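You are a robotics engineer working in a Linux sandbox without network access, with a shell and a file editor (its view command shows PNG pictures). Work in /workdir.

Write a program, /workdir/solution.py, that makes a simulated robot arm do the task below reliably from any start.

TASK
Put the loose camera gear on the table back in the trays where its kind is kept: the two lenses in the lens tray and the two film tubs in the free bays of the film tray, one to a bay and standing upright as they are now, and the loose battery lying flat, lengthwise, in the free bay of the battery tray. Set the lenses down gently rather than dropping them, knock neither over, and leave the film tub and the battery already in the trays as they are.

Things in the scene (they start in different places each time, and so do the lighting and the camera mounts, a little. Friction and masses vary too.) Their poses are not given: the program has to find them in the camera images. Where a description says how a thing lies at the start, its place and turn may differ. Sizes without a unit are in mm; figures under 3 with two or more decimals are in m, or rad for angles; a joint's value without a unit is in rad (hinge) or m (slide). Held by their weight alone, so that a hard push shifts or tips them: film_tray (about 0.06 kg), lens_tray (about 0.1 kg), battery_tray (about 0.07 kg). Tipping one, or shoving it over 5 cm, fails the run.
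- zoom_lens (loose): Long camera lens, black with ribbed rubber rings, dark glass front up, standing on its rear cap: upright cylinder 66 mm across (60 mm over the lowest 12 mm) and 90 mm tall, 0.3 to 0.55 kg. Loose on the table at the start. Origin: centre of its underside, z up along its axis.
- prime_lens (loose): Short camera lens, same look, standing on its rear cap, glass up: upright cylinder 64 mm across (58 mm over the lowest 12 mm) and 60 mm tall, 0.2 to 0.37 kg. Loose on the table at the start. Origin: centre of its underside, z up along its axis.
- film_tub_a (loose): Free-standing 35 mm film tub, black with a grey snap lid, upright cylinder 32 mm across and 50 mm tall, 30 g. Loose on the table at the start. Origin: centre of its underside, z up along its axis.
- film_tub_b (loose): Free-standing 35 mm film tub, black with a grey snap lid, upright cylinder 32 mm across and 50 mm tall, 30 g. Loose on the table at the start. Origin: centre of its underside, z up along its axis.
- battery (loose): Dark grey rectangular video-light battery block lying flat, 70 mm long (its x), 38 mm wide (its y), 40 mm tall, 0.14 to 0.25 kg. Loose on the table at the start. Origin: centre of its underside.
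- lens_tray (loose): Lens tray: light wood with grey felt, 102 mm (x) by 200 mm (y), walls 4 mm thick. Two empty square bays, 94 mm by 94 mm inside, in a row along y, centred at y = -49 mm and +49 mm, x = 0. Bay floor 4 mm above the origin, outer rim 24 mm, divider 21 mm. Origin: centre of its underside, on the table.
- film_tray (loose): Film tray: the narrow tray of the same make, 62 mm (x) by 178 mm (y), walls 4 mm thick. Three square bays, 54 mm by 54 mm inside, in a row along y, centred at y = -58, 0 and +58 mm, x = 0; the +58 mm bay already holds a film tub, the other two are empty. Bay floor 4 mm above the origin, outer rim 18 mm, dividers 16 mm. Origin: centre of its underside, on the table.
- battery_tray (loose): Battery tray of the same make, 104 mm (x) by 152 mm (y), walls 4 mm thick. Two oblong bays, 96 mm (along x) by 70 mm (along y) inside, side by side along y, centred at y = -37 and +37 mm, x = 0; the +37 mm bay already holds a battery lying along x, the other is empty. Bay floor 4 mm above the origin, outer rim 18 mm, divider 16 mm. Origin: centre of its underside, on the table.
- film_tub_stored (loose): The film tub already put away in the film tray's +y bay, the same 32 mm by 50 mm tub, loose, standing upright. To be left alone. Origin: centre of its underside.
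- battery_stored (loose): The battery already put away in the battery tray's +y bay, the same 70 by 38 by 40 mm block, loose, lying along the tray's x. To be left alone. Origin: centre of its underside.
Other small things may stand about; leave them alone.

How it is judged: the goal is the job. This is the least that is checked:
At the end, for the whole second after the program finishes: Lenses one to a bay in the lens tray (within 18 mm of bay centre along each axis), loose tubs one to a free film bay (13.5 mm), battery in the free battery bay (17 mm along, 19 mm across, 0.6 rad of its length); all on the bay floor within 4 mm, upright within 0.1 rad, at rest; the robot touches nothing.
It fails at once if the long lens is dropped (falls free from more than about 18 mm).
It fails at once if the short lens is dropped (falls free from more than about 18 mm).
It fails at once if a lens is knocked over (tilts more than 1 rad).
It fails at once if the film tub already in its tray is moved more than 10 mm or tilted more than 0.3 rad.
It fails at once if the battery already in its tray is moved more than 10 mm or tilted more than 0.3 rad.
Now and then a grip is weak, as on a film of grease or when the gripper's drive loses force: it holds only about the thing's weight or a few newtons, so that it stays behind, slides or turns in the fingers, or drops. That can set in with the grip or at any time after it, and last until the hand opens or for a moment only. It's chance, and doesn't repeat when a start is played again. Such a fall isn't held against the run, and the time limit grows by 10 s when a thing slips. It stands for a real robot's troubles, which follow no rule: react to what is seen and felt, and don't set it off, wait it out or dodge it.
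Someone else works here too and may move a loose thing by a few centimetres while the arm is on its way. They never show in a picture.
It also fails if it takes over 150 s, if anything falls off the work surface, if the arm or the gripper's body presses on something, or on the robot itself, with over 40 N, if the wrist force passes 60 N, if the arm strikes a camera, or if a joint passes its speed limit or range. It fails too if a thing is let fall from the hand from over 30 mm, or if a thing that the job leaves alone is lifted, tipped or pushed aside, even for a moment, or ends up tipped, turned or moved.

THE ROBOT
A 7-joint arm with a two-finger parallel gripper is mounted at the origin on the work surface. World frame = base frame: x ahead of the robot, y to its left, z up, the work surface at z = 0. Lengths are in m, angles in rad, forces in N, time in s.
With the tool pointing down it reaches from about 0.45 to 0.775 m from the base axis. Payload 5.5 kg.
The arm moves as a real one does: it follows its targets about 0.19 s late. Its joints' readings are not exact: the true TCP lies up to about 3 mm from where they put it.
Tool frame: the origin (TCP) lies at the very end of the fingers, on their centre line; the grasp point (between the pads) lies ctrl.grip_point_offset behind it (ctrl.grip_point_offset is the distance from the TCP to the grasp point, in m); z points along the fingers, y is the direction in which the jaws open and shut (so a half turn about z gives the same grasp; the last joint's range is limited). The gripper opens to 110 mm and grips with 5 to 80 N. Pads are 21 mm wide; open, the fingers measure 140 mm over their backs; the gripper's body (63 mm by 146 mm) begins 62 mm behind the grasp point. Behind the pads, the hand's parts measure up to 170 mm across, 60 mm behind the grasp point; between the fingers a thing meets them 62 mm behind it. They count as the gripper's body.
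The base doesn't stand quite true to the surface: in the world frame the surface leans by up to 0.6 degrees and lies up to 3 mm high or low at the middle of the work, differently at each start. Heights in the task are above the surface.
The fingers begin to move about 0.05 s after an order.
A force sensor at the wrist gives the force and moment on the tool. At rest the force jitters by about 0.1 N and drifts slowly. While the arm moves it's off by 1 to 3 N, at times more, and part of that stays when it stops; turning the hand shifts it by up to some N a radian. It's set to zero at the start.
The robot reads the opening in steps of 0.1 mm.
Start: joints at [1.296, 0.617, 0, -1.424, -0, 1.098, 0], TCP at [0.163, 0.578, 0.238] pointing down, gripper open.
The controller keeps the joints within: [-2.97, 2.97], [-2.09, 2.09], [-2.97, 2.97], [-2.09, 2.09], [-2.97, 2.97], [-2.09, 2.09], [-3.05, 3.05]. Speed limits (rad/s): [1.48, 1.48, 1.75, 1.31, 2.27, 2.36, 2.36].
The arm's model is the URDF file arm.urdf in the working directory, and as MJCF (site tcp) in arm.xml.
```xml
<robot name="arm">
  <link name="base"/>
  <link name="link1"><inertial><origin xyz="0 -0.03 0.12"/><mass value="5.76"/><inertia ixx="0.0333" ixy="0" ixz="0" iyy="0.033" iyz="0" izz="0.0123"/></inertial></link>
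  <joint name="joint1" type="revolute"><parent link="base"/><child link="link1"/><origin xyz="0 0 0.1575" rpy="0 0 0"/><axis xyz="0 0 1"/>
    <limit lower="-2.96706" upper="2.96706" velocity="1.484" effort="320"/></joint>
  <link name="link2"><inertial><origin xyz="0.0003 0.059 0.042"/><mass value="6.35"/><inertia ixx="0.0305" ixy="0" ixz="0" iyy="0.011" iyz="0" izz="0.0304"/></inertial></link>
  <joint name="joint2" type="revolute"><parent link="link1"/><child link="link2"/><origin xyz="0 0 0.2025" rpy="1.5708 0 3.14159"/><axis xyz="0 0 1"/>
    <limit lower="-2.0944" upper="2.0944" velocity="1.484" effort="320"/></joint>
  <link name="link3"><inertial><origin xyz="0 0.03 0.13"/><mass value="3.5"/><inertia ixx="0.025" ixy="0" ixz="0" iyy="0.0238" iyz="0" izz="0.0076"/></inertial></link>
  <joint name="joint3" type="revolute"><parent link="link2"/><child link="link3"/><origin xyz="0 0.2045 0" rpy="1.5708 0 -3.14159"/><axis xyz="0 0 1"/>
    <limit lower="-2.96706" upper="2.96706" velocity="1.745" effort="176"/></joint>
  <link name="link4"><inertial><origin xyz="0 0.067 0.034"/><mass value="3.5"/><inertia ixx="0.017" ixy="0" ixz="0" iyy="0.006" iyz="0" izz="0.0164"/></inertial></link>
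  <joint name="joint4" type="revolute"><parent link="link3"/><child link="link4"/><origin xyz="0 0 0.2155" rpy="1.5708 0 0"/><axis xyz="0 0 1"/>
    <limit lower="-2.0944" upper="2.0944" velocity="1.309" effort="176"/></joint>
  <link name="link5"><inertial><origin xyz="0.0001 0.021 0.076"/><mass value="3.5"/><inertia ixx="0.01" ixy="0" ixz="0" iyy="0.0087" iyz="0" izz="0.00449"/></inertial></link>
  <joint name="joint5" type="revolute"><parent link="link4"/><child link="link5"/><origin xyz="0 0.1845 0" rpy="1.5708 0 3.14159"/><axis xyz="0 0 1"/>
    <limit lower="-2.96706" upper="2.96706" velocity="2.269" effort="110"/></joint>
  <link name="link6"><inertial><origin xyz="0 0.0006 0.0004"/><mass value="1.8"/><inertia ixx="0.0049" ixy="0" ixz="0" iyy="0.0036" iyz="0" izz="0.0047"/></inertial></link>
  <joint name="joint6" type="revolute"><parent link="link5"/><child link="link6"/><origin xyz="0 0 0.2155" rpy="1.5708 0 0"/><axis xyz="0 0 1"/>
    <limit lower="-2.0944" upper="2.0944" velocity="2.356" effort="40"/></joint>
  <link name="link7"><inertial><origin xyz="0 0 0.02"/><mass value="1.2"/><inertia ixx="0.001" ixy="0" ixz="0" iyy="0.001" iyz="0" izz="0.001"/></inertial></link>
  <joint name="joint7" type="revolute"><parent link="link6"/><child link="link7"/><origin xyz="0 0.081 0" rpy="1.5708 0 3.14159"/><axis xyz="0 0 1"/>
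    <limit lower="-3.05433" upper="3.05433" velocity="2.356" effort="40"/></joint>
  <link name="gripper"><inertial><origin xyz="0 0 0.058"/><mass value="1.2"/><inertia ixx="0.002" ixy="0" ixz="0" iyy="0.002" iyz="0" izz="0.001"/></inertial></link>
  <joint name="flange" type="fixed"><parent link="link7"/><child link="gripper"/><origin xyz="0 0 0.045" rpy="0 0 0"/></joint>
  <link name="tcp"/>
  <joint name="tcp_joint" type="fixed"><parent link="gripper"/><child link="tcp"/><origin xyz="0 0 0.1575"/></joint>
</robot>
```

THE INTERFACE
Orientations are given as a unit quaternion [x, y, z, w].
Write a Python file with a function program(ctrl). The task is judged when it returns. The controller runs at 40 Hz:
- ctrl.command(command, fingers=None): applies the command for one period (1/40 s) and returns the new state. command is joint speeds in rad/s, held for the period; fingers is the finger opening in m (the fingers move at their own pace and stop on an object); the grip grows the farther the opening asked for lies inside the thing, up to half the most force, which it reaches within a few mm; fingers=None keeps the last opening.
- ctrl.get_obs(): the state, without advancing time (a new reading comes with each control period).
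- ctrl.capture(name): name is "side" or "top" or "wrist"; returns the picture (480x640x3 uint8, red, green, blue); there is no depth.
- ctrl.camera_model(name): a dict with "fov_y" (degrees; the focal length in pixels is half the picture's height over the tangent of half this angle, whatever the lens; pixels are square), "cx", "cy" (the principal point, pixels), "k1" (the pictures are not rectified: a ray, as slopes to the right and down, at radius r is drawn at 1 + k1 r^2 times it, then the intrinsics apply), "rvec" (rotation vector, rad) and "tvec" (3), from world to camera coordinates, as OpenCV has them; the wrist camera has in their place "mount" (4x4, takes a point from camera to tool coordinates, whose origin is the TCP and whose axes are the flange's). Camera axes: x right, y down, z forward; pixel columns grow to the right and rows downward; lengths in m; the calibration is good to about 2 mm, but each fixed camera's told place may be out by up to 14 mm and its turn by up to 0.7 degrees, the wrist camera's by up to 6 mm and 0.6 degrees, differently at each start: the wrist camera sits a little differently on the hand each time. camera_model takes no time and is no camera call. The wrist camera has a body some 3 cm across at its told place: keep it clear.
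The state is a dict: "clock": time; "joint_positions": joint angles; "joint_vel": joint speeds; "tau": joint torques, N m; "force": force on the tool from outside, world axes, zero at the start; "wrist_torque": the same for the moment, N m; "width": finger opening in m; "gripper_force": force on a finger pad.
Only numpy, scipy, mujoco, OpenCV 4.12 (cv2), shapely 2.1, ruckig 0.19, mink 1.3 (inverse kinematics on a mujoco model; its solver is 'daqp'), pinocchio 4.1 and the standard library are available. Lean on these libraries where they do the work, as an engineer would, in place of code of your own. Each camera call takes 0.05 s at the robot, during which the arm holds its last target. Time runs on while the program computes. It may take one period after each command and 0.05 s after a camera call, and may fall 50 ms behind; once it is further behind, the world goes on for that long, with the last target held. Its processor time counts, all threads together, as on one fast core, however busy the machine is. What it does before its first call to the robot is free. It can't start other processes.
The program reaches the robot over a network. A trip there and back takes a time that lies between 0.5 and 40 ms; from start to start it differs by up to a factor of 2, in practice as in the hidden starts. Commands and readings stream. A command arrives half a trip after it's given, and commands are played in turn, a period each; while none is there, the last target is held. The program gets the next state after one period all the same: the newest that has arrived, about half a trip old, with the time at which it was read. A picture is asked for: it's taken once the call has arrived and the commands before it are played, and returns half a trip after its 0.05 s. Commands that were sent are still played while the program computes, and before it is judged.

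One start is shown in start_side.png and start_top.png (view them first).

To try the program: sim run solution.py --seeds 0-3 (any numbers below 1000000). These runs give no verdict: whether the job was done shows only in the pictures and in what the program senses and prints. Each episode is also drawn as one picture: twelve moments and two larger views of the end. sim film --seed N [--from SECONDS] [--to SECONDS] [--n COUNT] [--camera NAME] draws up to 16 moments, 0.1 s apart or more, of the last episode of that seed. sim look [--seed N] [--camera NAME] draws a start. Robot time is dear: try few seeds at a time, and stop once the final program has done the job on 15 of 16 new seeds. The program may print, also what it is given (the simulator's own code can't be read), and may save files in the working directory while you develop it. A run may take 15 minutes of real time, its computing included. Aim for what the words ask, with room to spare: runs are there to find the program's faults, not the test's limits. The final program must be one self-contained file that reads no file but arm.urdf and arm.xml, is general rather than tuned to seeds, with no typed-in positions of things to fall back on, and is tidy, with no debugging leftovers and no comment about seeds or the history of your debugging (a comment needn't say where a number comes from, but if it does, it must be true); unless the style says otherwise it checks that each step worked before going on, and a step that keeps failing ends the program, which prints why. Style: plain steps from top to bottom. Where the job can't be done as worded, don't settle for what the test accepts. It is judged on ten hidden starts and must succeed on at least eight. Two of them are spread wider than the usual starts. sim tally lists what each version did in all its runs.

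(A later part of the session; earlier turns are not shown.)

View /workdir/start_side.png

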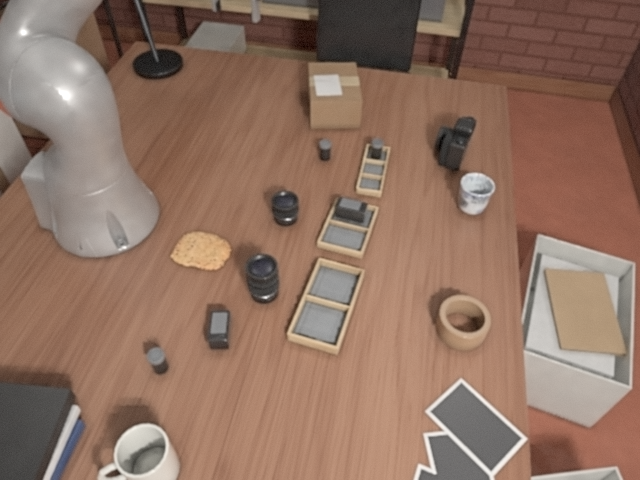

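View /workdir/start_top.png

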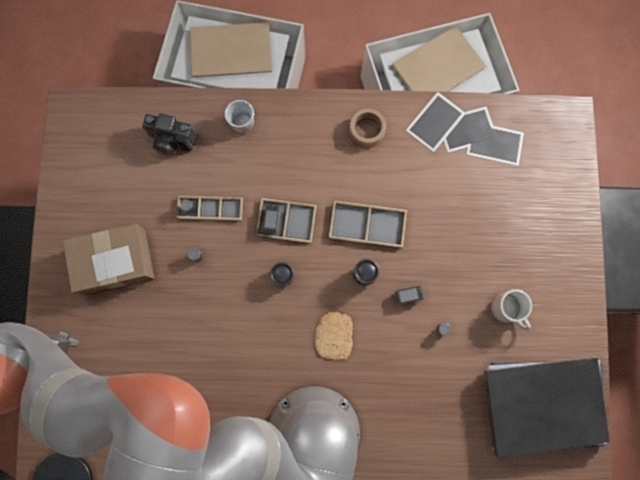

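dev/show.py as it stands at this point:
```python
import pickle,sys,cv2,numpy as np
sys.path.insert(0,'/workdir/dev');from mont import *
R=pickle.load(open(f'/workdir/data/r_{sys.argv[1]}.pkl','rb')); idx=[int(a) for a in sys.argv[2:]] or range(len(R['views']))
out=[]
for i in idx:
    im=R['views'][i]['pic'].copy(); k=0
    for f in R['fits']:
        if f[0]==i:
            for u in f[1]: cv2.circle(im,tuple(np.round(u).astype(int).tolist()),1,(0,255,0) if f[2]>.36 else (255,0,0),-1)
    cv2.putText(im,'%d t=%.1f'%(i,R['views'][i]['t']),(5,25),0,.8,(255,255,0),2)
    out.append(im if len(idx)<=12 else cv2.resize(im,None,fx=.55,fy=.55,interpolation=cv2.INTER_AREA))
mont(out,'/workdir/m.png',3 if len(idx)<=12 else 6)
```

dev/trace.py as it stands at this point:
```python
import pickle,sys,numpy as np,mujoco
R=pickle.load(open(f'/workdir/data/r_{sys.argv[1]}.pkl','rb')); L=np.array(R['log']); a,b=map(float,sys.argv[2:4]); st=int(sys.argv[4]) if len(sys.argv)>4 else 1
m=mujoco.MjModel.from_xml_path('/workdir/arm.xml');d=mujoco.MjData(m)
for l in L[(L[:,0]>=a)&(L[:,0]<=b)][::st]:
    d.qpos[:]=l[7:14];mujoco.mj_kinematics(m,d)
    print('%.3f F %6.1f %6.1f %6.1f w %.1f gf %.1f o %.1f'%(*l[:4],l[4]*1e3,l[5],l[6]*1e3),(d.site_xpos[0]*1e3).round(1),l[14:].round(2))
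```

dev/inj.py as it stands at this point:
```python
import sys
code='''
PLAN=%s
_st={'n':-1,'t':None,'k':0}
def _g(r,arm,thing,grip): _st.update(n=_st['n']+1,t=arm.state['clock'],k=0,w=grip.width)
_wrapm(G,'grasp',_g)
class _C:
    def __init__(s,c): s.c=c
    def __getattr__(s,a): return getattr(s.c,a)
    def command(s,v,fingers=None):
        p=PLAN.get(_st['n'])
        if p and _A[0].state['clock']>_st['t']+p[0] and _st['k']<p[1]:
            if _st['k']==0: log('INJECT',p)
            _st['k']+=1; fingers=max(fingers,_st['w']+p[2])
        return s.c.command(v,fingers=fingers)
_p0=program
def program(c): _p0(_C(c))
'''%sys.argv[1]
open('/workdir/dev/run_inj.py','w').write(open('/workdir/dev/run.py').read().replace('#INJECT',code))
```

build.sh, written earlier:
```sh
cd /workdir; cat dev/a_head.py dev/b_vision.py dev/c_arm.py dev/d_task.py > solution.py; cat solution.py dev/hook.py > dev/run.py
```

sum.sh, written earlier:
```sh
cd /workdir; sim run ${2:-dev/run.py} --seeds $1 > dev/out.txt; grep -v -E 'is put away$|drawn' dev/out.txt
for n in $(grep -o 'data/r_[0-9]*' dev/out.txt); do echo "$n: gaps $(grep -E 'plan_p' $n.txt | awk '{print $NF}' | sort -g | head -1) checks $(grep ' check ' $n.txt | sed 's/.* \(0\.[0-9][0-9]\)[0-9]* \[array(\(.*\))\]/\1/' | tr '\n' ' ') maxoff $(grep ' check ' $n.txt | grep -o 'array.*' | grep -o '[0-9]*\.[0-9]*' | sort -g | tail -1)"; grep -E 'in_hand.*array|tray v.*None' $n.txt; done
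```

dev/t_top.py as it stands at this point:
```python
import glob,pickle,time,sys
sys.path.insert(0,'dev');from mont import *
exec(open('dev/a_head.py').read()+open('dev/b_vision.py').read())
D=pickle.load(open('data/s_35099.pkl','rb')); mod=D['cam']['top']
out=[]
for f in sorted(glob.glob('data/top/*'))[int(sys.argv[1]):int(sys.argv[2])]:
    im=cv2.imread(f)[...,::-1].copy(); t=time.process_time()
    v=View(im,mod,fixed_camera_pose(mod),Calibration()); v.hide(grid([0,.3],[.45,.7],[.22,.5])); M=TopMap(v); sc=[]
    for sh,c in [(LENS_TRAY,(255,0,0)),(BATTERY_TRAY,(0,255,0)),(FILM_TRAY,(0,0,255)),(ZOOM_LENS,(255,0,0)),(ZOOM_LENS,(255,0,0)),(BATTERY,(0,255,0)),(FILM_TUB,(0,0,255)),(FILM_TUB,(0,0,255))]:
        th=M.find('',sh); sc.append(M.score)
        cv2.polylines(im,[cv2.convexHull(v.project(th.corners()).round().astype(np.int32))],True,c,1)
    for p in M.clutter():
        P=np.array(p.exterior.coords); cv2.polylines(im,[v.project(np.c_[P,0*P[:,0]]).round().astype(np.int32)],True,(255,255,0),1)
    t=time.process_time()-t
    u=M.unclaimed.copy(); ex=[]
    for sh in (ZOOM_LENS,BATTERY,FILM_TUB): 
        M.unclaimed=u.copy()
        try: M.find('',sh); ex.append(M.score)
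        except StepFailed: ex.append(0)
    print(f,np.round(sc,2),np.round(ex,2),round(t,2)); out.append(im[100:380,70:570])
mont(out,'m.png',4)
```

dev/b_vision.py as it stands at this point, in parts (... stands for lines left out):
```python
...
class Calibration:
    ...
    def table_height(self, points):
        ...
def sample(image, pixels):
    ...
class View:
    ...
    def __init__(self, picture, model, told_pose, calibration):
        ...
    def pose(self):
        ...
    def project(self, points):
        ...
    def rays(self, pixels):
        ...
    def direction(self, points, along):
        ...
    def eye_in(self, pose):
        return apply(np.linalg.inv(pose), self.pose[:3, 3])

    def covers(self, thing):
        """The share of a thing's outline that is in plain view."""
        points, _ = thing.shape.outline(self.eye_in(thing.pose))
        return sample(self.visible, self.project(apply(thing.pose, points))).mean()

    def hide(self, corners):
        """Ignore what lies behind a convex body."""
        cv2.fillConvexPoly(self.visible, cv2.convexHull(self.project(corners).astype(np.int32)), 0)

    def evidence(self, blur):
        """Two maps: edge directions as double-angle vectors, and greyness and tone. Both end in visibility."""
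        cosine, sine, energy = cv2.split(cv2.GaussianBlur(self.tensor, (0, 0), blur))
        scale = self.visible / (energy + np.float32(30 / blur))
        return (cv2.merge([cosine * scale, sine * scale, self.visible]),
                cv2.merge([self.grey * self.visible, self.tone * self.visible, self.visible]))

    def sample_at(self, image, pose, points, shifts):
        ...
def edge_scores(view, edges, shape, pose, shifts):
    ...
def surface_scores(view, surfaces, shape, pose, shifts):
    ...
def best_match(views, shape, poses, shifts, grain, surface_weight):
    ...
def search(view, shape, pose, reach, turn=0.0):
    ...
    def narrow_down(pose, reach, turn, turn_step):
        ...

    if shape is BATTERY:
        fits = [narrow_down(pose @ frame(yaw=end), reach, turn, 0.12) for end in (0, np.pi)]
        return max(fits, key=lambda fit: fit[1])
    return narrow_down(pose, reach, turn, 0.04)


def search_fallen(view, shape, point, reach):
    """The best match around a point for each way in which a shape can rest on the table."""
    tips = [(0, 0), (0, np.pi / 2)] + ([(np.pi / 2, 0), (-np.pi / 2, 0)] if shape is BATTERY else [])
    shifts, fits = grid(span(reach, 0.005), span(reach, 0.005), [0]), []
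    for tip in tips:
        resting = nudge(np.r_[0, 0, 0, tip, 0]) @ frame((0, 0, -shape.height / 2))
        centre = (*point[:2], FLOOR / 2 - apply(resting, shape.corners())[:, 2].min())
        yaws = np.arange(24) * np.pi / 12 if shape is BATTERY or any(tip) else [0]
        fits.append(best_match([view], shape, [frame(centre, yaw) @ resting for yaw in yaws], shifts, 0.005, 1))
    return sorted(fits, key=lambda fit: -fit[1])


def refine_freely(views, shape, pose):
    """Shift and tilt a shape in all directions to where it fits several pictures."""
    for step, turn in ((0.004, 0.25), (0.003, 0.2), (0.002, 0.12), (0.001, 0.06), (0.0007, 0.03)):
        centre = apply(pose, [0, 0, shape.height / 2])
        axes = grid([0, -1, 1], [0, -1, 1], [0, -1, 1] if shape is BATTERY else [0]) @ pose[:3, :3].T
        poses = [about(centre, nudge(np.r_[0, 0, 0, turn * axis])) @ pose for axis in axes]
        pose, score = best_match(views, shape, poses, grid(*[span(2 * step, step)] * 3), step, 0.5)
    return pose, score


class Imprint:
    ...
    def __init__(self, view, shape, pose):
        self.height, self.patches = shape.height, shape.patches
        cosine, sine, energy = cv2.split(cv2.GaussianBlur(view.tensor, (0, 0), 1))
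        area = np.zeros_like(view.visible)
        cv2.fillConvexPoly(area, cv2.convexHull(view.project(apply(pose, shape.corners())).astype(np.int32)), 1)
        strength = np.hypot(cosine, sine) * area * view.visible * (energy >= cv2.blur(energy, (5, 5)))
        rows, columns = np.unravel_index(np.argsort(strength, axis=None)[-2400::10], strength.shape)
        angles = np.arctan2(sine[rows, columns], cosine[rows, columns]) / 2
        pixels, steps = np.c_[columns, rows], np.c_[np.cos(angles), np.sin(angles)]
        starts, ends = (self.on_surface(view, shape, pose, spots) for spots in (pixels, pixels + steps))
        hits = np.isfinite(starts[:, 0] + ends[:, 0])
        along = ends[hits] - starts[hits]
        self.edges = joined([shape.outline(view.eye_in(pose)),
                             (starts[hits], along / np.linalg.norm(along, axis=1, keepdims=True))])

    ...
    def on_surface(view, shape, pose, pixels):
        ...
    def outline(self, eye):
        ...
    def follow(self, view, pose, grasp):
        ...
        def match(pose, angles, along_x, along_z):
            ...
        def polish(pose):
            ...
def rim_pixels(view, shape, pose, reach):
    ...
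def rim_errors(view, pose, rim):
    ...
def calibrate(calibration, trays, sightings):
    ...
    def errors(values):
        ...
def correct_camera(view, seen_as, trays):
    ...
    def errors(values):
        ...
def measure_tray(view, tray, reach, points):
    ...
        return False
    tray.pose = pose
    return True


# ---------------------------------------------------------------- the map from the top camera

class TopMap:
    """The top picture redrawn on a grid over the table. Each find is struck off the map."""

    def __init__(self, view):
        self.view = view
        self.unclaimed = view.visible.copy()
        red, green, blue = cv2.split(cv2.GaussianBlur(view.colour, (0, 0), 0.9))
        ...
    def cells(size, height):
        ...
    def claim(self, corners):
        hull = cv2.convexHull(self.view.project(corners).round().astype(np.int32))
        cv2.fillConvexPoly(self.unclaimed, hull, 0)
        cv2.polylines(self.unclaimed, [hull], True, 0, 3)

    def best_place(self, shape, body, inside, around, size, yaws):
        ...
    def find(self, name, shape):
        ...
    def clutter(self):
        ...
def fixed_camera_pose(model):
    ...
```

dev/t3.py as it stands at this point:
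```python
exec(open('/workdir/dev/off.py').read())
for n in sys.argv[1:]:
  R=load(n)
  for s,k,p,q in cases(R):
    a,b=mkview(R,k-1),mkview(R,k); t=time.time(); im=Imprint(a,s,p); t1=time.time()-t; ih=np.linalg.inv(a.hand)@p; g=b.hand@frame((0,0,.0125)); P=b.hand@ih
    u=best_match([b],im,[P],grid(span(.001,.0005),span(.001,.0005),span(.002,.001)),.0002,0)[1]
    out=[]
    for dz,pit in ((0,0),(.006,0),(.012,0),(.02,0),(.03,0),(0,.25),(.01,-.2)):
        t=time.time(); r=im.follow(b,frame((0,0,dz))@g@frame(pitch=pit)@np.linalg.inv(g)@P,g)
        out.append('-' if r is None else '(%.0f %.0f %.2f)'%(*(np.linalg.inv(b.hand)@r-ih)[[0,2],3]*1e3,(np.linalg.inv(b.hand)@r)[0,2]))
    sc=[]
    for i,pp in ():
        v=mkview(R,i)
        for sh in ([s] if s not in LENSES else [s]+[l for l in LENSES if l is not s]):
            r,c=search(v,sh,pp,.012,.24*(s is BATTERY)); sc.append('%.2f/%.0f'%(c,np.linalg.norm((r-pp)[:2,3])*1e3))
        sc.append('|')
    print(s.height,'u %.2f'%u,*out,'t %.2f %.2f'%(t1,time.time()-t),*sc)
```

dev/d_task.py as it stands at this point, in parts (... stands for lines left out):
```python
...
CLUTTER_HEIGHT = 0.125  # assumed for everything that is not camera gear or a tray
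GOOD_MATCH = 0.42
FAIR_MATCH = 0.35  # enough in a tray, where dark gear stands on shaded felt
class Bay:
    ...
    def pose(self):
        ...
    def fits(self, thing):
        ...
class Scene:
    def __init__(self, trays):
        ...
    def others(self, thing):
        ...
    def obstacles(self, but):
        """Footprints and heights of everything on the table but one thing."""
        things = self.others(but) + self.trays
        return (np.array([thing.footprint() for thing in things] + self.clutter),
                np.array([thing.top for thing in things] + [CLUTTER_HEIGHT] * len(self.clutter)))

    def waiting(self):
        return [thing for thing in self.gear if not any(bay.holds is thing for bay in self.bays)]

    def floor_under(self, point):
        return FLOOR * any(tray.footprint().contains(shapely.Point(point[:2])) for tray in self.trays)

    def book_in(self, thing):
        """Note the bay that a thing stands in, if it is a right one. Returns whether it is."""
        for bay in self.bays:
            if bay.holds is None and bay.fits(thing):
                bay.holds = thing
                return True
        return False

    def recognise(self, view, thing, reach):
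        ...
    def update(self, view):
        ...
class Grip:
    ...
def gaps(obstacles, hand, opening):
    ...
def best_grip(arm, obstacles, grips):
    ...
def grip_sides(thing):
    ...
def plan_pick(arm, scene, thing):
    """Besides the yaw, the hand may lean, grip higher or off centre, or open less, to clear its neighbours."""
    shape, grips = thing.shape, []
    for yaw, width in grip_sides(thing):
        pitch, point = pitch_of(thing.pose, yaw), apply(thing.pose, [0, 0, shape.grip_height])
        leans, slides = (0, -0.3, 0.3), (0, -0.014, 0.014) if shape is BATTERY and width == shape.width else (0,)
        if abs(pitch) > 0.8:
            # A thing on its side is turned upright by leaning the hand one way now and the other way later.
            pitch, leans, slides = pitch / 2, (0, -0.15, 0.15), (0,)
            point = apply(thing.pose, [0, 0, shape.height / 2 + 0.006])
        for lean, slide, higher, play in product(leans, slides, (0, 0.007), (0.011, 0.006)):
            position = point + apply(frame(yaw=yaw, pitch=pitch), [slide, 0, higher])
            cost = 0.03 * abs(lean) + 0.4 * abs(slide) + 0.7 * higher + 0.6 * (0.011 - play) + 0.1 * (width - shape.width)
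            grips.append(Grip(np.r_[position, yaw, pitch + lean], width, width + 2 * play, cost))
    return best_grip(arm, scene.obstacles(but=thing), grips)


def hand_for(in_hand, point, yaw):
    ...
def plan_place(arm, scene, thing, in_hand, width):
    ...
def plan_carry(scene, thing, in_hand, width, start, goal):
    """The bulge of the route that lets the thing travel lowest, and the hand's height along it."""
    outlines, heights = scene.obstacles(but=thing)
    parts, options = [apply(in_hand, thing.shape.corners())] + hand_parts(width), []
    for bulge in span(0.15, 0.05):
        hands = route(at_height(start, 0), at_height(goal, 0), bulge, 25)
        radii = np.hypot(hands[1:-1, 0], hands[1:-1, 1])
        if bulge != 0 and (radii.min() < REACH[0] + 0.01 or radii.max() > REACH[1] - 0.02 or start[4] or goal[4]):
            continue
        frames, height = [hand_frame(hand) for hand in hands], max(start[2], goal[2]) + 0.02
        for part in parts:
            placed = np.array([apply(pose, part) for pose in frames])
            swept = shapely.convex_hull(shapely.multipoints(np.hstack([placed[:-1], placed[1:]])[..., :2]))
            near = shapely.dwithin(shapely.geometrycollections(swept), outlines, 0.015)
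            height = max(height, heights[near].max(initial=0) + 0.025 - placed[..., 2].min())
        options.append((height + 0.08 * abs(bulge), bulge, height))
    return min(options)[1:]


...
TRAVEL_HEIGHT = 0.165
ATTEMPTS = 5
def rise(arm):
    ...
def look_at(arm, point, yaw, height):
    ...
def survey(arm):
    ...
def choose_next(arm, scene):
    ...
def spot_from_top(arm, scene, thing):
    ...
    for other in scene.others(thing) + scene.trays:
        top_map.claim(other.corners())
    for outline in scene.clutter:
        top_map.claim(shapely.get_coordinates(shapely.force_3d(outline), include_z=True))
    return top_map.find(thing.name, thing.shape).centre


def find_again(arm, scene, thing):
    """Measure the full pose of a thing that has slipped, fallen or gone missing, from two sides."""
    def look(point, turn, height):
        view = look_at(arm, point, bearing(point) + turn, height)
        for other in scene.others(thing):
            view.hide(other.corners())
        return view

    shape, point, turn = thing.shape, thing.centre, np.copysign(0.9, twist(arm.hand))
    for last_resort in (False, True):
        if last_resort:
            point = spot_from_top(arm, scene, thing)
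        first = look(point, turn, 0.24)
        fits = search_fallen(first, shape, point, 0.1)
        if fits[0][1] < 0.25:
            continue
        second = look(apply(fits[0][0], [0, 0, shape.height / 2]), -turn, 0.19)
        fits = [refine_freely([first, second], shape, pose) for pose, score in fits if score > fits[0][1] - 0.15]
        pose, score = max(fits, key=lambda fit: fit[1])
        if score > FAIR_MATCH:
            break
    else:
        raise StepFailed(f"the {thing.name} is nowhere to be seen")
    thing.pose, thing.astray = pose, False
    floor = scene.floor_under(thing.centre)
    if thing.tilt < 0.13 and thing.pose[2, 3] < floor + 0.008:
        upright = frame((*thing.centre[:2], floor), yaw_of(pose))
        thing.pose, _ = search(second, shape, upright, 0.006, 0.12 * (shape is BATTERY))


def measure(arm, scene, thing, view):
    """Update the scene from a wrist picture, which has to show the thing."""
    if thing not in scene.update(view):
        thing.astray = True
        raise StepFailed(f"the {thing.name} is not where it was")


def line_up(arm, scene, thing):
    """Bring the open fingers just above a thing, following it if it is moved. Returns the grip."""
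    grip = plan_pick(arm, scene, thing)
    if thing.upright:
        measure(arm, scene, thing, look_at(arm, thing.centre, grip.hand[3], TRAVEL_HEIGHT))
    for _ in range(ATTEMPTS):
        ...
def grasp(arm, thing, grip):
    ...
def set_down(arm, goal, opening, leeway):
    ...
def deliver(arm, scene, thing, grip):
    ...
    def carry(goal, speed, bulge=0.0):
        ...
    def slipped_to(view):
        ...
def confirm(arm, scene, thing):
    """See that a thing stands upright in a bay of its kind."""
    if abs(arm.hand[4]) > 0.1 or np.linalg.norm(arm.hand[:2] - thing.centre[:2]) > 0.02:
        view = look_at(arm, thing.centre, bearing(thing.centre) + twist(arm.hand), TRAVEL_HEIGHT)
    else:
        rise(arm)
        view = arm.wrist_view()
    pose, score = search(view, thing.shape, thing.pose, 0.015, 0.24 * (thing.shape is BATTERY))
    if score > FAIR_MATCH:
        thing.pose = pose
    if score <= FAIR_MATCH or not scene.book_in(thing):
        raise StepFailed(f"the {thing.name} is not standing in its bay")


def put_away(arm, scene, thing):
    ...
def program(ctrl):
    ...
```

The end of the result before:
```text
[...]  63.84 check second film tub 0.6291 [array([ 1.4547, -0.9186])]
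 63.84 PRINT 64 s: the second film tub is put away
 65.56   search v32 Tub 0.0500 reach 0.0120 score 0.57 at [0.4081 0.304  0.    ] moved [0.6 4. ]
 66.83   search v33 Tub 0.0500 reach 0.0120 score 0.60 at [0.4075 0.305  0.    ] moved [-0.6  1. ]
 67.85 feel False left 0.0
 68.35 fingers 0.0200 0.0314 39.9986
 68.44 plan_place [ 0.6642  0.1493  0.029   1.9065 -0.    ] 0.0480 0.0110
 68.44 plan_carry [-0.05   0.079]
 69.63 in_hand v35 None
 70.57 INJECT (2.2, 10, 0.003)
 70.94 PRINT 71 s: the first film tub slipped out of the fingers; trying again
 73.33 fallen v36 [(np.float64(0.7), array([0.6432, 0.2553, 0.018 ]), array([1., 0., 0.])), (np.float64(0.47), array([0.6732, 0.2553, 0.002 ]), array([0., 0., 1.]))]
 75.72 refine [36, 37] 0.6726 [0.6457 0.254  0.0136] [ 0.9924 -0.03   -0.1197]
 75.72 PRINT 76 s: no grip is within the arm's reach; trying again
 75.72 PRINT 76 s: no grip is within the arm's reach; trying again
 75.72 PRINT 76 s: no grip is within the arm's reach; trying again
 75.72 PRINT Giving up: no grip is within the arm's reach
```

```bash
cd /workdir; python dev/show.py 13647 35 36 37; python dev/trace.py 13647 70.4 71.2 2; python dev/trace.py 13647 49.2 49.8 2
```

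View /workdir/m.png

```text
70.417 F   -2.4   -1.0   -0.3 w 31.4 gf 40.0 o 20.0 [464.7 250.1  80.5] [-0.01  0.09 -0.01]
70.467 F   -2.4   -3.6   -2.9 w 31.4 gf 40.0 o 20.0 [476.6 242.1  80.5] [-0.03  0.08 -0.01]
70.517 F   -2.0   -1.5   -0.8 w 31.4 gf 40.0 o 20.0 [489.  234.5  80.5] [-0.02  0.09 -0.  ]
70.567 F   -2.6   -1.5   -0.8 w 31.4 gf 40.0 o 20.0 [501.8 227.3  80.5] [-0.01  0.06 -0.01]
70.617 F   -3.4    0.0    0.0 w 31.4 gf 40.0 o 20.0 [515.  220.5  80.4] [-0.02  0.07 -0.  ]
70.667 F   -2.1    0.1    0.2 w 33.5 gf 0.0 o 20.0 [528.4 214.   80.4] [ 0.    0.05 -0.01]
70.717 F   -2.8   -0.0   -0.4 w 34.4 gf 0.0 o 20.0 [541.9 207.7  80.4] [-0.    0.05  0.01]
70.767 F   -2.3    1.5   -0.5 w 34.9 gf 0.0 o 20.0 [555.6 201.6  80.4] [0.01 0.05 0.  ]
70.817 F    0.1   -2.2   -0.1 w 34.9 gf 0.0 o 20.0 [569.3 195.5  80.4] [ 0.01  0.04 -0.01]
70.867 F   -1.6   -0.5   -0.0 w 35.0 gf 0.0 o 20.0 [583.  189.4  80.3] [0.01 0.02 0.01]
70.917 F   -2.5    0.3   -0.4 w 28.6 gf 0.0 o 20.0 [596.6 183.3  80.3] [ 0.02  0.02 -0.  ]
70.967 F   -1.4   -0.1   -0.6 w 22.9 gf 0.0 o 20.0 [609.6 177.3  80.3] [-0.02 -0.03 -0.  ]
71.017 F    2.0   -0.4    0.9 w 21.0 gf 0.0 o 20.0 [621.6 171.6  80.3] [-0.05 -0.13 -0.  ]
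71.067 F    1.8   -1.1    0.4 w 20.4 gf 0.0 o 20.0 [630.9 166.8  80.3] [-0.09 -0.15 -0.01]
71.117 F    1.4   -1.3    1.2 w 20.1 gf 0.0 o 20.0 [637.1 163.5  80.5] [-0.07 -0.11 -0.  ]
71.167 F    1.5   -0.4   -0.1 w 20.1 gf 0.0 o 20.0 [641.  161.4  81.2] [-0.04 -0.05 -0.01]
49.200 F    0.5   -0.1   -1.9 w 63.5 gf 40.0 o 52.0 [ 514.4 -361.2   39.4] [-0.01 -0.02 -0.  ]
49.250 F    0.2    0.1   -2.3 w 63.5 gf 40.0 o 52.0 [ 514.4 -361.2   38.9] [-0.   -0.01 -0.01]
49.300 F    0.4   -0.1   -2.0 w 63.5 gf 40.0 o 52.0 [ 514.4 -361.2   38.4] [-0.01 -0.02 -0.01]
49.350 F    0.5    0.2   -2.2 w 63.5 gf 40.0 o 52.0 [ 514.4 -361.2   37.9] [-0.01 -0.01 -0.02]
49.400 F    0.5    0.3   -2.4 w 63.5 gf 40.0 o 52.0 [ 514.4 -361.2   37.5] [-0.01 -0.02 -0.01]
49.450 F    0.3   -0.0   -2.4 w 63.5 gf 40.0 o 52.0 [ 514.4 -361.2   37.3] [-0.01 -0.01 -0.01]
49.500 F    0.2    0.1   -2.0 w 63.5 gf 40.0 o 52.0 [ 514.4 -361.2   37.1] [-0.01 -0.01 -0.01]
49.550 F   -0.1    1.6    2.7 w 63.5 gf 40.0 o 52.0 [ 514.5 -361.2   36.9] [ 0.33  0.13 -0.04]
49.600 F   -1.0    2.9    7.4 w 63.5 gf 40.0 o 52.0 [ 514.5 -361.1   36.9] [ 0.55  0.43 -0.05]
49.650 F   -1.2    2.5    6.7 w 63.5 gf 40.0 o 52.0 [ 514.5 -361.1   36.9] [ 0.45  0.44 -0.06]
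49.700 F   -0.9    2.0    4.5 w 63.5 gf 40.0 o 52.0 [ 514.5 -361.1   36.9] [ 0.35  0.34 -0.05]
49.750 F   -0.6    1.6    3.3 w 63.5 gf 40.0 o 52.0 [ 514.5 -361.1   36.9] [ 0.3   0.3  -0.04]
49.800 F   -0.6    1.4    2.5 w 63.5 gf 40.0 o 80.0 [ 514.5 -361.1   36.9] [ 0.25  0.25 -0.04]
```

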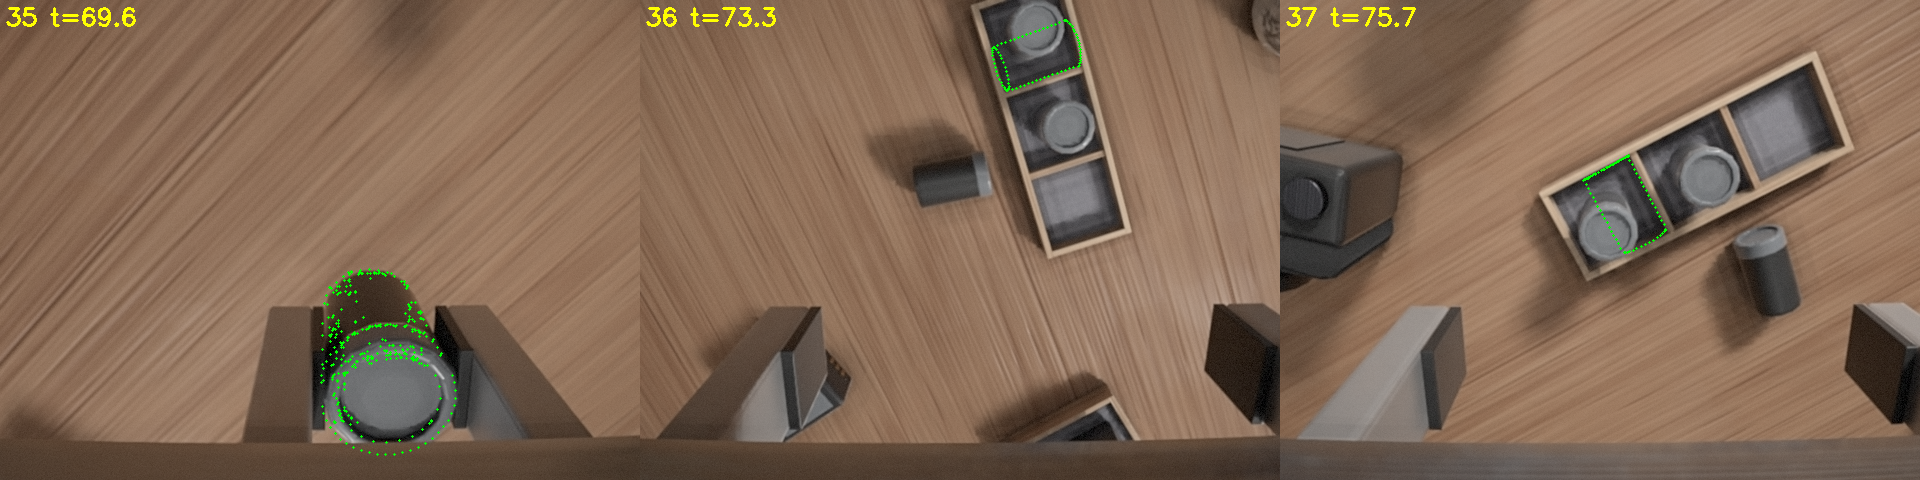

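```bash
cd /workdir; python - <<'E'
s=open('dev/b_vision.py').read()
a=s.index('def search_fallen'); b=s.index('def refine_freely')
s=s[:a]+'''def search_fallen(view, shape, spots):
    """The best match at any of the spots for each way in which a shape can rest on the table."""
    tips = [(0, 0), (0, np.pi / 2)] + ([(np.pi / 2, 0), (-np.pi / 2, 0)] if shape is BATTERY else [])
    middle, fits = spots.mean(0), []
    for tip in tips:
        resting = nudge(np.r_[0, 0, 0, tip, 0]) @ frame((0, 0, -shape.height / 2))
        centre = middle - [0, 0, apply(resting, shape.corners())[:, 2].min()]
        yaws = np.arange(24) * np.pi / 12 if shape is BATTERY or any(tip) else [0]
        fits.append(best_match([view], shape, [frame(centre, yaw) @ resting for yaw in yaws], spots - middle, 0.005, 1))
    return sorted(fits, key=lambda fit: -fit[1])


'''+s[b:]
open('dev/b_vision.py','w').write(s)
E
cat > dev/t4.py <<'E'
exec(open('/workdir/dev/off.py').read())
R=load(13647); a,b=mkview(R,36),mkview(R,37)
for c,r in (((.59,.19,0),.03),((.664,.149,.004),.02),((.66,.207,.004),.02),((.55,.1,0),.04)):
    F=search_fallen(a,FILM_TUB,grid(span(r,.005),span(r,.005),[0])+c)
    for p,s in F:
        q,t=refine_freely([a,b],FILM_TUB,p); print(c,round(s,2),p[:3,3],p[:3,2],'->',round(t,2),q[:3,3],q[:3,2], 'surf',[surface_scores(v,v.evidence(1)[1],FILM_TUB,q,np.zeros((1,3))) for v in (a,b)])
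E
python dev/t4.py
```

```text
(0.59, 0.19, 0) 0.55 [0.566 0.206 0.016] [ 0.966 -0.259  0.   ] -> 0.62 [0.564 0.201 0.013] [ 0.985 -0.171 -0.03 ] surf [array([0.374]), array([0.355])]
(0.59, 0.19, 0) 0.13 [0.585 0.205 0.   ] [0. 0. 1.] -> 0.32 [0.595 0.228 0.006] [-0.09  -0.562  0.822] surf [array([0.234]), array([0.287])]
(0.664, 0.149, 0.004) 0.61 [0.639 0.159 0.02 ] [1. 0. 0.] -> 0.58 [0.641 0.161 0.011] [ 0.991 -0.089 -0.1  ] surf [array([0.303]), array([0.184])]
(0.664, 0.149, 0.004) 0.49 [0.654 0.169 0.004] [0. 0. 1.] -> 0.4 [0.646 0.164 0.002] [0.405 0.04  0.913] surf [array([0.261]), array([0.271])]
(0.66, 0.207, 0.004) 0.74 [0.67  0.207 0.004] [0. 0. 1.] -> 0.72 [0.673 0.202 0.003] [-0.08   0.08   0.994] surf [array([0.366]), array([0.371])]
(0.66, 0.207, 0.004) 0.6 [0.685 0.197 0.02 ] [-1.  0.  0.] -> 0.54 [0.691 0.193 0.005] [-0.996  0.06  -0.06 ] surf [array([0.203]), array([0.226])]
(0.55, 0.1, 0) -0.26 [0.565 0.125 0.016] [1. 0. 0.] -> -0.26 [0.58  0.136 0.018] [ 0.953 -0.044 -0.301] surf [array([-0.624]), array([-0.609])]
(0.55, 0.1, 0) -0.34 [0.59 0.06 0.  ] [0. 0. 1.] -> -0.12 [ 0.599  0.072 -0.004] [ 0.    -0.408  0.913] surf [array([-0.631]), array([0.05])]
```

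```bash
cd /workdir; python - <<'E'
s=open('dev/b_vision.py').read()
s=s.replace('''    def evidence(self''','''    def discount(self, tray):
        """Wipe out the edges of a tray's walls, so that nothing else is matched to them."""
        walls = np.ones(self.visible.shape, np.uint8)
        for wall in tray.shape.walls():
            hull = cv2.convexHull(self.project(apply(tray.pose, wall)).astype(np.int32))
            cv2.fillConvexPoly(walls, hull, 0)
        wooden = cv2.dilate(((walls == 0) & (self.grey < 0.5)).astype(np.uint8), np.ones((7, 7)))
        self.tensor[wooden > 0] = 0

    def evidence(self''').replace('''        walls = np.ones(self.visible.shape, np.uint8)
        for wall in tray.shape.walls():
            hull = cv2.convexHull(self.project(apply(tray.pose, wall)).astype(np.int32))
            cv2.fillConvexPoly(walls, hull, 0)
        wooden = cv2.dilate(((walls == 0) & (self.grey < 0.5)).astype(np.uint8), np.ones((7, 7)))
        self.tensor[wooden > 0] = 0
''','''        wood = self.silhouette(tray.corners()) & (self.grey < 0.5)
        self.tensor[cv2.dilate(wood.astype(np.uint8), np.ones((7, 7))) > 0] = 0
''')
s=s.replace('''    def hide(self, corners):
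        """Ignore what lies behind a convex body."""
        cv2.fillConvexPoly(self.visible, cv2.convexHull(self.project(corners).astype(np.int32)), 0)
''','''    def silhouette(self, corners):
        """The pixels that a convex body covers."""
        hull = cv2.convexHull(self.project(corners).round().astype(np.int32))
        return cv2.fillConvexPoly(np.zeros(self.visible.shape, np.uint8), hull, 1) > 0

    def hide(self, corners):
        self.visible[self.silhouette(corners)] = 0
''')
s=s.replace('''        area = np.zeros_like(view.visible)
        cv2.fillConvexPoly(area, cv2.convexHull(view.project(apply(pose, shape.corners())).astype(np.int32)), 1)
''','''        area = view.silhouette(apply(pose, shape.corners()))
''')
s=s.replace('''        hull = cv2.convexHull(self.view.project(corners).round().astype(np.int32))
        cv2.fillConvexPoly(self.unclaimed, hull, 0)
        cv2.polylines(self.unclaimed, [hull], True, 0, 3)
''','''        self.unclaimed[cv2.dilate(self.view.silhouette(corners).astype(np.uint8), DISC) > 0] = 0
''').replace('class TopMap:','DISC = cv2.getStructuringElement(cv2.MORPH_ELLIPSE, (5, 5))\n\n\nclass TopMap:')
open('dev/b_vision.py','w').write(s)
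s=open('dev/t4.py').read()
s=s.replace("for c,r in","T=Thing('',FILM_TRAY,[f for f in R['fits'] if f[0]==6][0][5]); print(T.pose[:2,3]); measure_tray(a,T,.01,12); a.discount(T); b.discount(T)\nfor c,r in").replace(",((.55,.1,0),.04)","")
open('dev/t4.py','w').write(s)
E
python dev/t4.py
```

```text
[0.664 0.208]
(0.59, 0.19, 0) 0.55 [0.566 0.206 0.016] [ 0.966 -0.259  0.   ] -> 0.62 [0.564 0.201 0.013] [ 0.985 -0.171 -0.03 ] surf [array([0.374]), array([0.355])]
(0.59, 0.19, 0) 0.13 [0.585 0.205 0.   ] [0. 0. 1.] -> 0.32 [0.595 0.228 0.006] [-0.09  -0.562  0.822] surf [array([0.234]), array([0.287])]
(0.664, 0.149, 0.004) 0.43 [0.674 0.159 0.02 ] [-1.  0.  0.] -> 0.37 [0.678 0.153 0.004] [-0.999  0.03  -0.03 ] surf [array([0.182]), array([0.174])]
(0.664, 0.149, 0.004) 0.4 [0.659 0.169 0.004] [0. 0. 1.] -> 0.31 [ 0.67   0.15  -0.007] [-0.138  0.227  0.964] surf [array([0.229]), array([0.231])]
(0.66, 0.207, 0.004) 0.74 [0.67  0.207 0.004] [0. 0. 1.] -> 0.67 [0.674 0.197 0.002] [-0.109  0.169  0.98 ] surf [array([0.358]), array([0.365])]
(0.66, 0.207, 0.004) 0.37 [0.675 0.192 0.02 ] [0. 1. 0.] -> 0.29 [0.667 0.193 0.037] [0.06  0.998 0.03 ] surf [array([0.184]), array([0.113])]
```

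```bash
cd /workdir; python - <<'E'
s=open('dev/d_task.py').read()
a=s.index('def find_again'); b=s.index('def measure(')
s=s[:a]+'''def find_again(arm, scene, thing):
    """Measure the full pose of a thing that has slipped, fallen or gone missing, from two sides."""
    def look(point, turn, height):
        view = look_at(arm, point, bearing(point) + turn, height)
        for other in scene.others(thing):
            view.hide(other.corners())
        for tray in scene.trays:
            view.discount(tray)
        return view

    shape, point, turn = thing.shape, thing.centre, np.copysign(0.9, twist(arm.hand))
    for last_resort in (False, True):
        if last_resort:
            point = spot_from_top(arm, scene, thing)
        first = look(point, turn, 0.24)
        fits = search_fallen(first, shape, scene.free_spots(thing, point))
        if fits[0][1] < 0.3:
            continue
        views = [first, look(apply(fits[0][0], [0, 0, shape.height / 2]), -turn, 0.19)]
        fits = [refine_freely(views, shape, pose) for pose, score in fits if score > fits[0][1] - 0.15]
        pose, score = max(fits, key=lambda fit: fit[1])
        if score > FAIR_MATCH + 0.05:
            break
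    else:
        raise StepFailed(f"the {thing.name} is nowhere to be seen")

    thing.pose, thing.astray = pose, False
    floor = scene.floor_under(thing.centre)
    thing.pose[2, 3] += max(floor - thing.corners()[:, 2].min(), 0)
    if thing.tilt < 0.35:
        standing = frame((*thing.centre[:2], floor), yaw_of(pose))
        standing, _ = search(views[1], shape, standing, 0.009, 0.12 * (shape is BATTERY))
        shifts = grid(span(0.002, 0.0005), span(0.002, 0.0005), [0])
        if best_match(views, shape, [standing], shifts, 0.0007, 0.5)[1] > score - 0.06:
            thing.pose = standing


'''+s[b:]
s=s.replace('''    def book_in(''','''    def free_spots(self, thing, point):
        """Points on the table around a point where a thing could be without being inside another."""
        spots = grid(span(0.11, 0.005), span(0.11, 0.005), [0]) + [*point[:2], FLOOR / 2]
        taken = shapely.union_all([other.footprint() for other in self.others(thing)] + self.clutter)
        return spots[~shapely.contains_xy(taken.buffer(0.4 * thing.shape.width), spots[:, :2])]

    def book_in(''')
s=s.replace('''    if score > FAIR_MATCH:
        thing.pose = pose
    if score <= FAIR_MATCH or not scene.book_in(thing):
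        raise StepFailed(f"the {thing.name} is not standing in its bay")
''','''    if score < FAIR_MATCH or np.linalg.norm((pose - thing.pose)[:2, 3]) > 0.005:
        raise StepFailed(f"the {thing.name} is not where it was set down")
    thing.pose = pose
    if not scene.book_in(thing):
        raise StepFailed(f"the {thing.name} is not standing in its bay")
''')
s=s.replace('pitch / 2, (0, -0.15, 0.15), (0,)','pitch / 2, span(0.24, 0.12), (0,)')
s=s.replace('''        return (np.array([thing.footprint() for thing in things] + self.clutter),
                np.array([thing.top for thing in things] + [CLUTTER_HEIGHT] * len(self.clutter)))
''','''        return (np.array([thing.footprint() for thing in things] + self.clutter + [shapely.box(-1, -1, 1, 1)]),
                np.array([thing.top for thing in things] + [CLUTTER_HEIGHT] * len(self.clutter) + [0]))
''').replace('''"""Footprints and heights of everything on the table but one thing."""''','''"""Footprints and heights of the table and of everything on it but one thing."""''')
s=s.replace('heights[near].max(initial=0)','heights[near].max()')
open('dev/d_task.py','w').write(s)
E
sh dev/build.sh; python dev/inj.py "{1:(2.6,8,0.003),3:(2.0,8,0.003),6:(2.3,8,0.003)}"; sh dev/sum.sh 6 dev/run_inj.py; f=$(ls -t data/r_*.txt|head -1); awk '$1>28.5' $f | grep -v -E 'TrayShape|search|feel False'
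python dev/inj.py "{2:(2.0,8,0.003),5:(2.0,8,0.003)}"; sh dev/sum.sh 8 dev/run_inj.py; f=$(ls -t data/r_*.txt|head -1); awk '$1>38.5' $f | grep -v -E 'TrayShape|search|feel False'
```

```text
seed 6: ran (124.87 s, 8.31 s of it while the program computed)
  peaks (forces smoothed over 0.04 s; joint_speed as a share of its limit): {'wrist_N': 23.27, 'joint_speed': 0.7}
  printed:
    35 s: the second lens slipped out of the fingers; trying again
    59 s: the second film tub slipped out of the fingers; trying again
    96 s: the battery slipped out of the fingers; trying again
    118 s: the battery is not where it was set down; trying again
    Everything is put away.
    data/r_13647
1 run
data/r_13647: gaps -0.0007 checks 0.57 0.52 0.60 0.60  maxoff 1.5947
 29.16 plan_pick second lens [0.5226 0.125  0.03   6.0214 0.    ] 0.0860 0.0300
 32.08 fingers 0.0520 0.0635 39.9954
 32.16 plan_place [ 0.5141 -0.3615  0.034   5.023  -0.    ] 0.0800 0.0100
 32.16 plan_carry [0.15  0.079]
 33.29 in_hand v17 None
 34.68 INJECT (2.6, 8, 0.003)
 35.01 PRINT 35 s: the second lens slipped out of the fingers; trying again
 37.10 fallen v18 [(np.float64(0.74), array([ 0.7273, -0.0818,  0.002 ]), array([0., 0., 1.])), (np.float64(0.51), array([ 0.7435, -0.0556,  0.034 ]), array([-0.7071, -0.7071,  0.    ]))]
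 39.51 refine [18, 19] 0.6532 [ 0.7251 -0.0818 -0.0023] [0.03   0.     0.9996]
 39.51 plan_pick second lens [ 0.7274 -0.0816  0.03    0.5236  0.    ] 0.0860 0.0300
 40.82 plan_pick second lens [ 0.7278 -0.0816  0.03    0.5236  0.    ] 0.0860 0.0300
 43.58 fingers 0.0520 0.0635 39.9984
 43.67 plan_place [ 0.5141 -0.3615  0.034   1.0961 -0.    ] 0.0800 0.0100
 43.67 plan_carry [0.05  0.119]
 45.07 in_hand v23 None
 47.40 in_hand v24 None
 47.40 tray v24 lens tray [ 0.5185 -0.3124]
 50.93 feel True left 7.9
 51.16 fingers 0.0800 0.0793 0.0000
 52.54 check second lens 0.5245 [array([ 0.1302, -1.5947])]
 52.54 PRINT 53 s: the second lens is put away
 52.54 plan_pick second film tub [ 0.4491 -0.0689  0.025   1.5708  0.    ] 0.0540 0.0250
 52.54 plan_pick second film tub [ 0.4491 -0.0689  0.025   1.5708  0.    ] 0.0540 0.0250
 54.12 plan_pick second film tub [ 0.4475 -0.0673  0.025   1.5708  0.    ] 0.0540 0.0250
 56.93 fingers 0.0200 0.0314 39.9992
 57.02 plan_place [ 0.6676  0.2068  0.029   1.9056 -0.    ] 0.0480 0.0110
 57.02 plan_carry [0.    0.068]
 58.12 in_hand v29 None
 58.96 INJECT (2.0, 8, 0.003)
 59.28 PRINT 59 s: the second film tub slipped out of the fingers; trying again
 61.70 fallen v30 [(np.float64(0.74), array([0.5678, 0.0212, 0.002 ]), array([0., 0., 1.])), (np.float64(0.4), array([0.5828, 0.0112, 0.018 ]), array([-1.,  0.,  0.]))]
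 64.17 refine [30, 31] 0.7004 [ 0.5643  0.0207 -0.001 ] [ 0.02   -0.02    0.9996]
 64.17 plan_pick second film tub [0.5652 0.0196 0.025  4.9742 0.    ] 0.0540 0.0212
 65.61 plan_pick second film tub [0.5648 0.0192 0.025  4.9742 0.    ] 0.0540 0.0209
 68.38 fingers 0.0200 0.0314 40.0001
 68.47 plan_place [ 0.6676  0.2068  0.029   5.0472 -0.    ] 0.0480 0.0110
 68.47 plan_carry [0.    0.068]
 69.56 in_hand v35 None
 71.28 in_hand v36 None
 71.28 tray v36 film tray [0.6669 0.2057]
 74.24 feel True left 7.0
 74.47 fingers 0.0480 0.0472 0.0000
 75.85 check second film tub 0.6022 [array([-0.0227,  0.3994])]
 75.85 PRINT 76 s: the second film tub is put away
 75.85 plan_pick first film tub [0.4075 0.3    0.025  5.4978 0.    ] 0.0540 0.0250
 75.85 plan_pick first film tub [0.4075 0.3    0.025  5.4978 0.    ] 0.0540 0.0250
 77.53 plan_pick first film tub [0.4089 0.303  0.025  5.4978 0.    ] 0.0540 0.0250
 80.32 fingers 0.0200 0.0314 39.9983
 80.40 plan_place [ 0.6636  0.1478  0.029   5.0484 -0.    ] 0.0480 0.0110
 80.40 plan_carry [-0.05   0.079]
 81.58 in_hand v41 None
 83.62 in_hand v42 None
 83.62 tray v42 film tray [0.6667 0.2053]
 87.10 feel True left 5.7
 87.33 fingers 0.0480 0.0472 0.0000
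 88.74 check first film tub 0.6029 [array([0., 0.])]
 88.74 PRINT 89 s: the first film tub is put away
 88.74 plan_pick battery [0.4175 0.0859 0.021  0.2533 0.    ] 0.0600 0.0210
 88.74 plan_pick battery [0.4175 0.0859 0.021  0.2533 0.    ] 0.0600 0.0210
 90.71 plan_pick battery [0.4181 0.0869 0.021  0.2533 0.    ] 0.0600 0.0210
 93.57 fingers 0.0260 0.0378 39.9884
 93.66 plan_place [ 0.6104 -0.1267  0.025   0.1798 -0.    ] 0.0460 0.0058
 93.66 plan_carry [0.   0.09]
 94.95 in_hand v47 None
 95.88 INJECT (2.3, 8, 0.003)
 96.20 PRINT 96 s: the battery slipped out of the fingers; trying again
 98.41 fallen v48 [(np.float64(0.62), array([0.5309, 0.0058, 0.021 ]), array([-0.2588,  0.9659,  0.    ])), (np.float64(0.62), array([0.5309, 0.0058, 0.021 ]), array([-0.2588,  0.9659,  0.    ])), (np.float64(0.4), array([0.5258, 0.0251, 0.002 ]), array([0., 0., 1.])), (np.float64(0.36), array([0.5508, 0.0128, 0.037 ]), array([-0.5  ,  0.866,  0.   ]))]
101.60 refine [48, 49] 0.7508 [0.5259 0.0061 0.0073] [-0.2942  0.9487  0.1159]
101.60 refine [48, 49] 0.7508 [0.5259 0.0061 0.0073] [-0.2942  0.9487  0.1159]
101.60 plan_pick battery [ 0.5183  0.0308  0.0289 -1.2446 -0.7273] 0.0920 0.0216
101.60 plan_pick battery [ 0.5183  0.0308  0.0289 -1.2446 -0.7273] 0.0920 0.0216
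108.53 fingers 0.0580 0.0697 39.9952
108.61 plan_place [ 0.6097 -0.1267  0.03    1.5366  0.7273] 0.0860 -0.0007
108.61 plan_carry [0.     0.1063]
109.94 in_hand v51 None
113.40 in_hand v52 None
113.40 tray v52 battery tray [ 0.6025 -0.089 ]
115.53 feel True left 9.6
115.75 fingers 0.0860 0.0852 0.0000
118.31 PRINT 118 s: the battery is not where it was set down; trying again
119.87 fallen v54 [(np.float64(0.76), array([ 0.609 , -0.1355,  0.002 ]), array([0., 0., 1.])), (np.float64(0.53), array([ 0.609 , -0.1155,  0.021 ]), array([-0., -1.,  0.])), (np.float64(0.52), array([ 0.609 , -0.1155,  0.021 ]), array([ 0., -1.,  0.])), (np.float64(0.38), array([ 0.629 , -0.1305,  0.037 ]), array([-1.,  0.,  0.]))]
123.06 refine [54, 55] 0.7415 [ 0.6051 -0.1339  0.0008] [ 0.1093 -0.0304  0.9935]
123.06 PRINT 123 s: the battery is put away
123.06 PRINT Everything is put away.
seed 8: ran (64.24 s, 4.25 s of it while the program computed)
  peaks (forces smoothed over 0.04 s; joint_speed as a share of its limit): {'wrist_N': 6.44, 'joint_speed': 0.7}; upsets: ['zoom_lens was moved 16 mm at 15.8 s']
  printed:
    48 s: the second film tub slipped out of the fingers; trying again
    63 s: no grip is within the arm's reach; trying again
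    63 s: no grip is within the arm's reach; trying again
    63 s: no grip is within the arm's reach; trying again
    Giving up: no grip is within the arm's reach
    data/r_30189
1 run
data/r_30189: gaps 0.0100 checks 0.60 0.55  maxoff 0.9578
 39.70 feel True left 6.3
 39.92 fingers 0.0800 0.0793 0.0000
 41.32 check first lens 0.5540 [array([0.9578, 0.6654])]
 41.32 PRINT 41 s: the first lens is put away
 41.32 plan_pick second film tub [ 0.462  -0.1336  0.025   4.1888  0.    ] 0.0540 0.0250
 41.32 plan_pick second film tub [ 0.462  -0.1336  0.025   4.1888  0.    ] 0.0540 0.0250
 43.21 plan_pick second film tub [ 0.4606 -0.1352  0.025   4.1888  0.    ] 0.0540 0.0250
 46.00 fingers 0.0200 0.0314 39.9963
 46.09 plan_place [ 0.5729 -0.2761  0.029   4.4594 -0.    ] 0.0480 0.0110
 46.09 plan_carry [0.    0.104]
 47.46 in_hand v23 None
 48.01 INJECT (2.0, 8, 0.003)
 48.33 PRINT 48 s: the second film tub slipped out of the fingers; trying again
 50.47 fallen v24 [(np.float64(0.37), array([ 0.5597, -0.3281,  0.018 ]), array([0.9659, 0.2588, 0.    ])), (np.float64(0.36), array([ 0.5788, -0.2717,  0.002 ]), array([0., 0., 1.]))]
 52.92 refine [24, 25] 0.2280 [ 0.5675 -0.3264  0.0366] [ 0.9723  0.1073 -0.2079]
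 52.92 refine [24, 25] 0.2769 [ 0.5814 -0.275   0.0118] [-0.0898  0.0401  0.9952]
 60.04 fallen v27 [(np.float64(0.52), array([ 0.3902, -0.4052,  0.018 ]), array([-0.7071,  0.7071,  0.    ])), (np.float64(0.2), array([ 0.3775, -0.3975,  0.002 ]), array([0., 0., 1.]))]
 62.54 refine [27, 28] 0.5278 [ 0.3918 -0.4021  0.0106] [-0.8104  0.5851  0.03  ]
 62.54 PRINT 63 s: no grip is within the arm's reach; trying again
 62.54 PRINT 63 s: no grip is within the arm's reach; trying again
 62.54 PRINT 63 s: no grip is within the arm's reach; trying again
 62.54 PRINT Giving up: no grip is within the arm's reach
```

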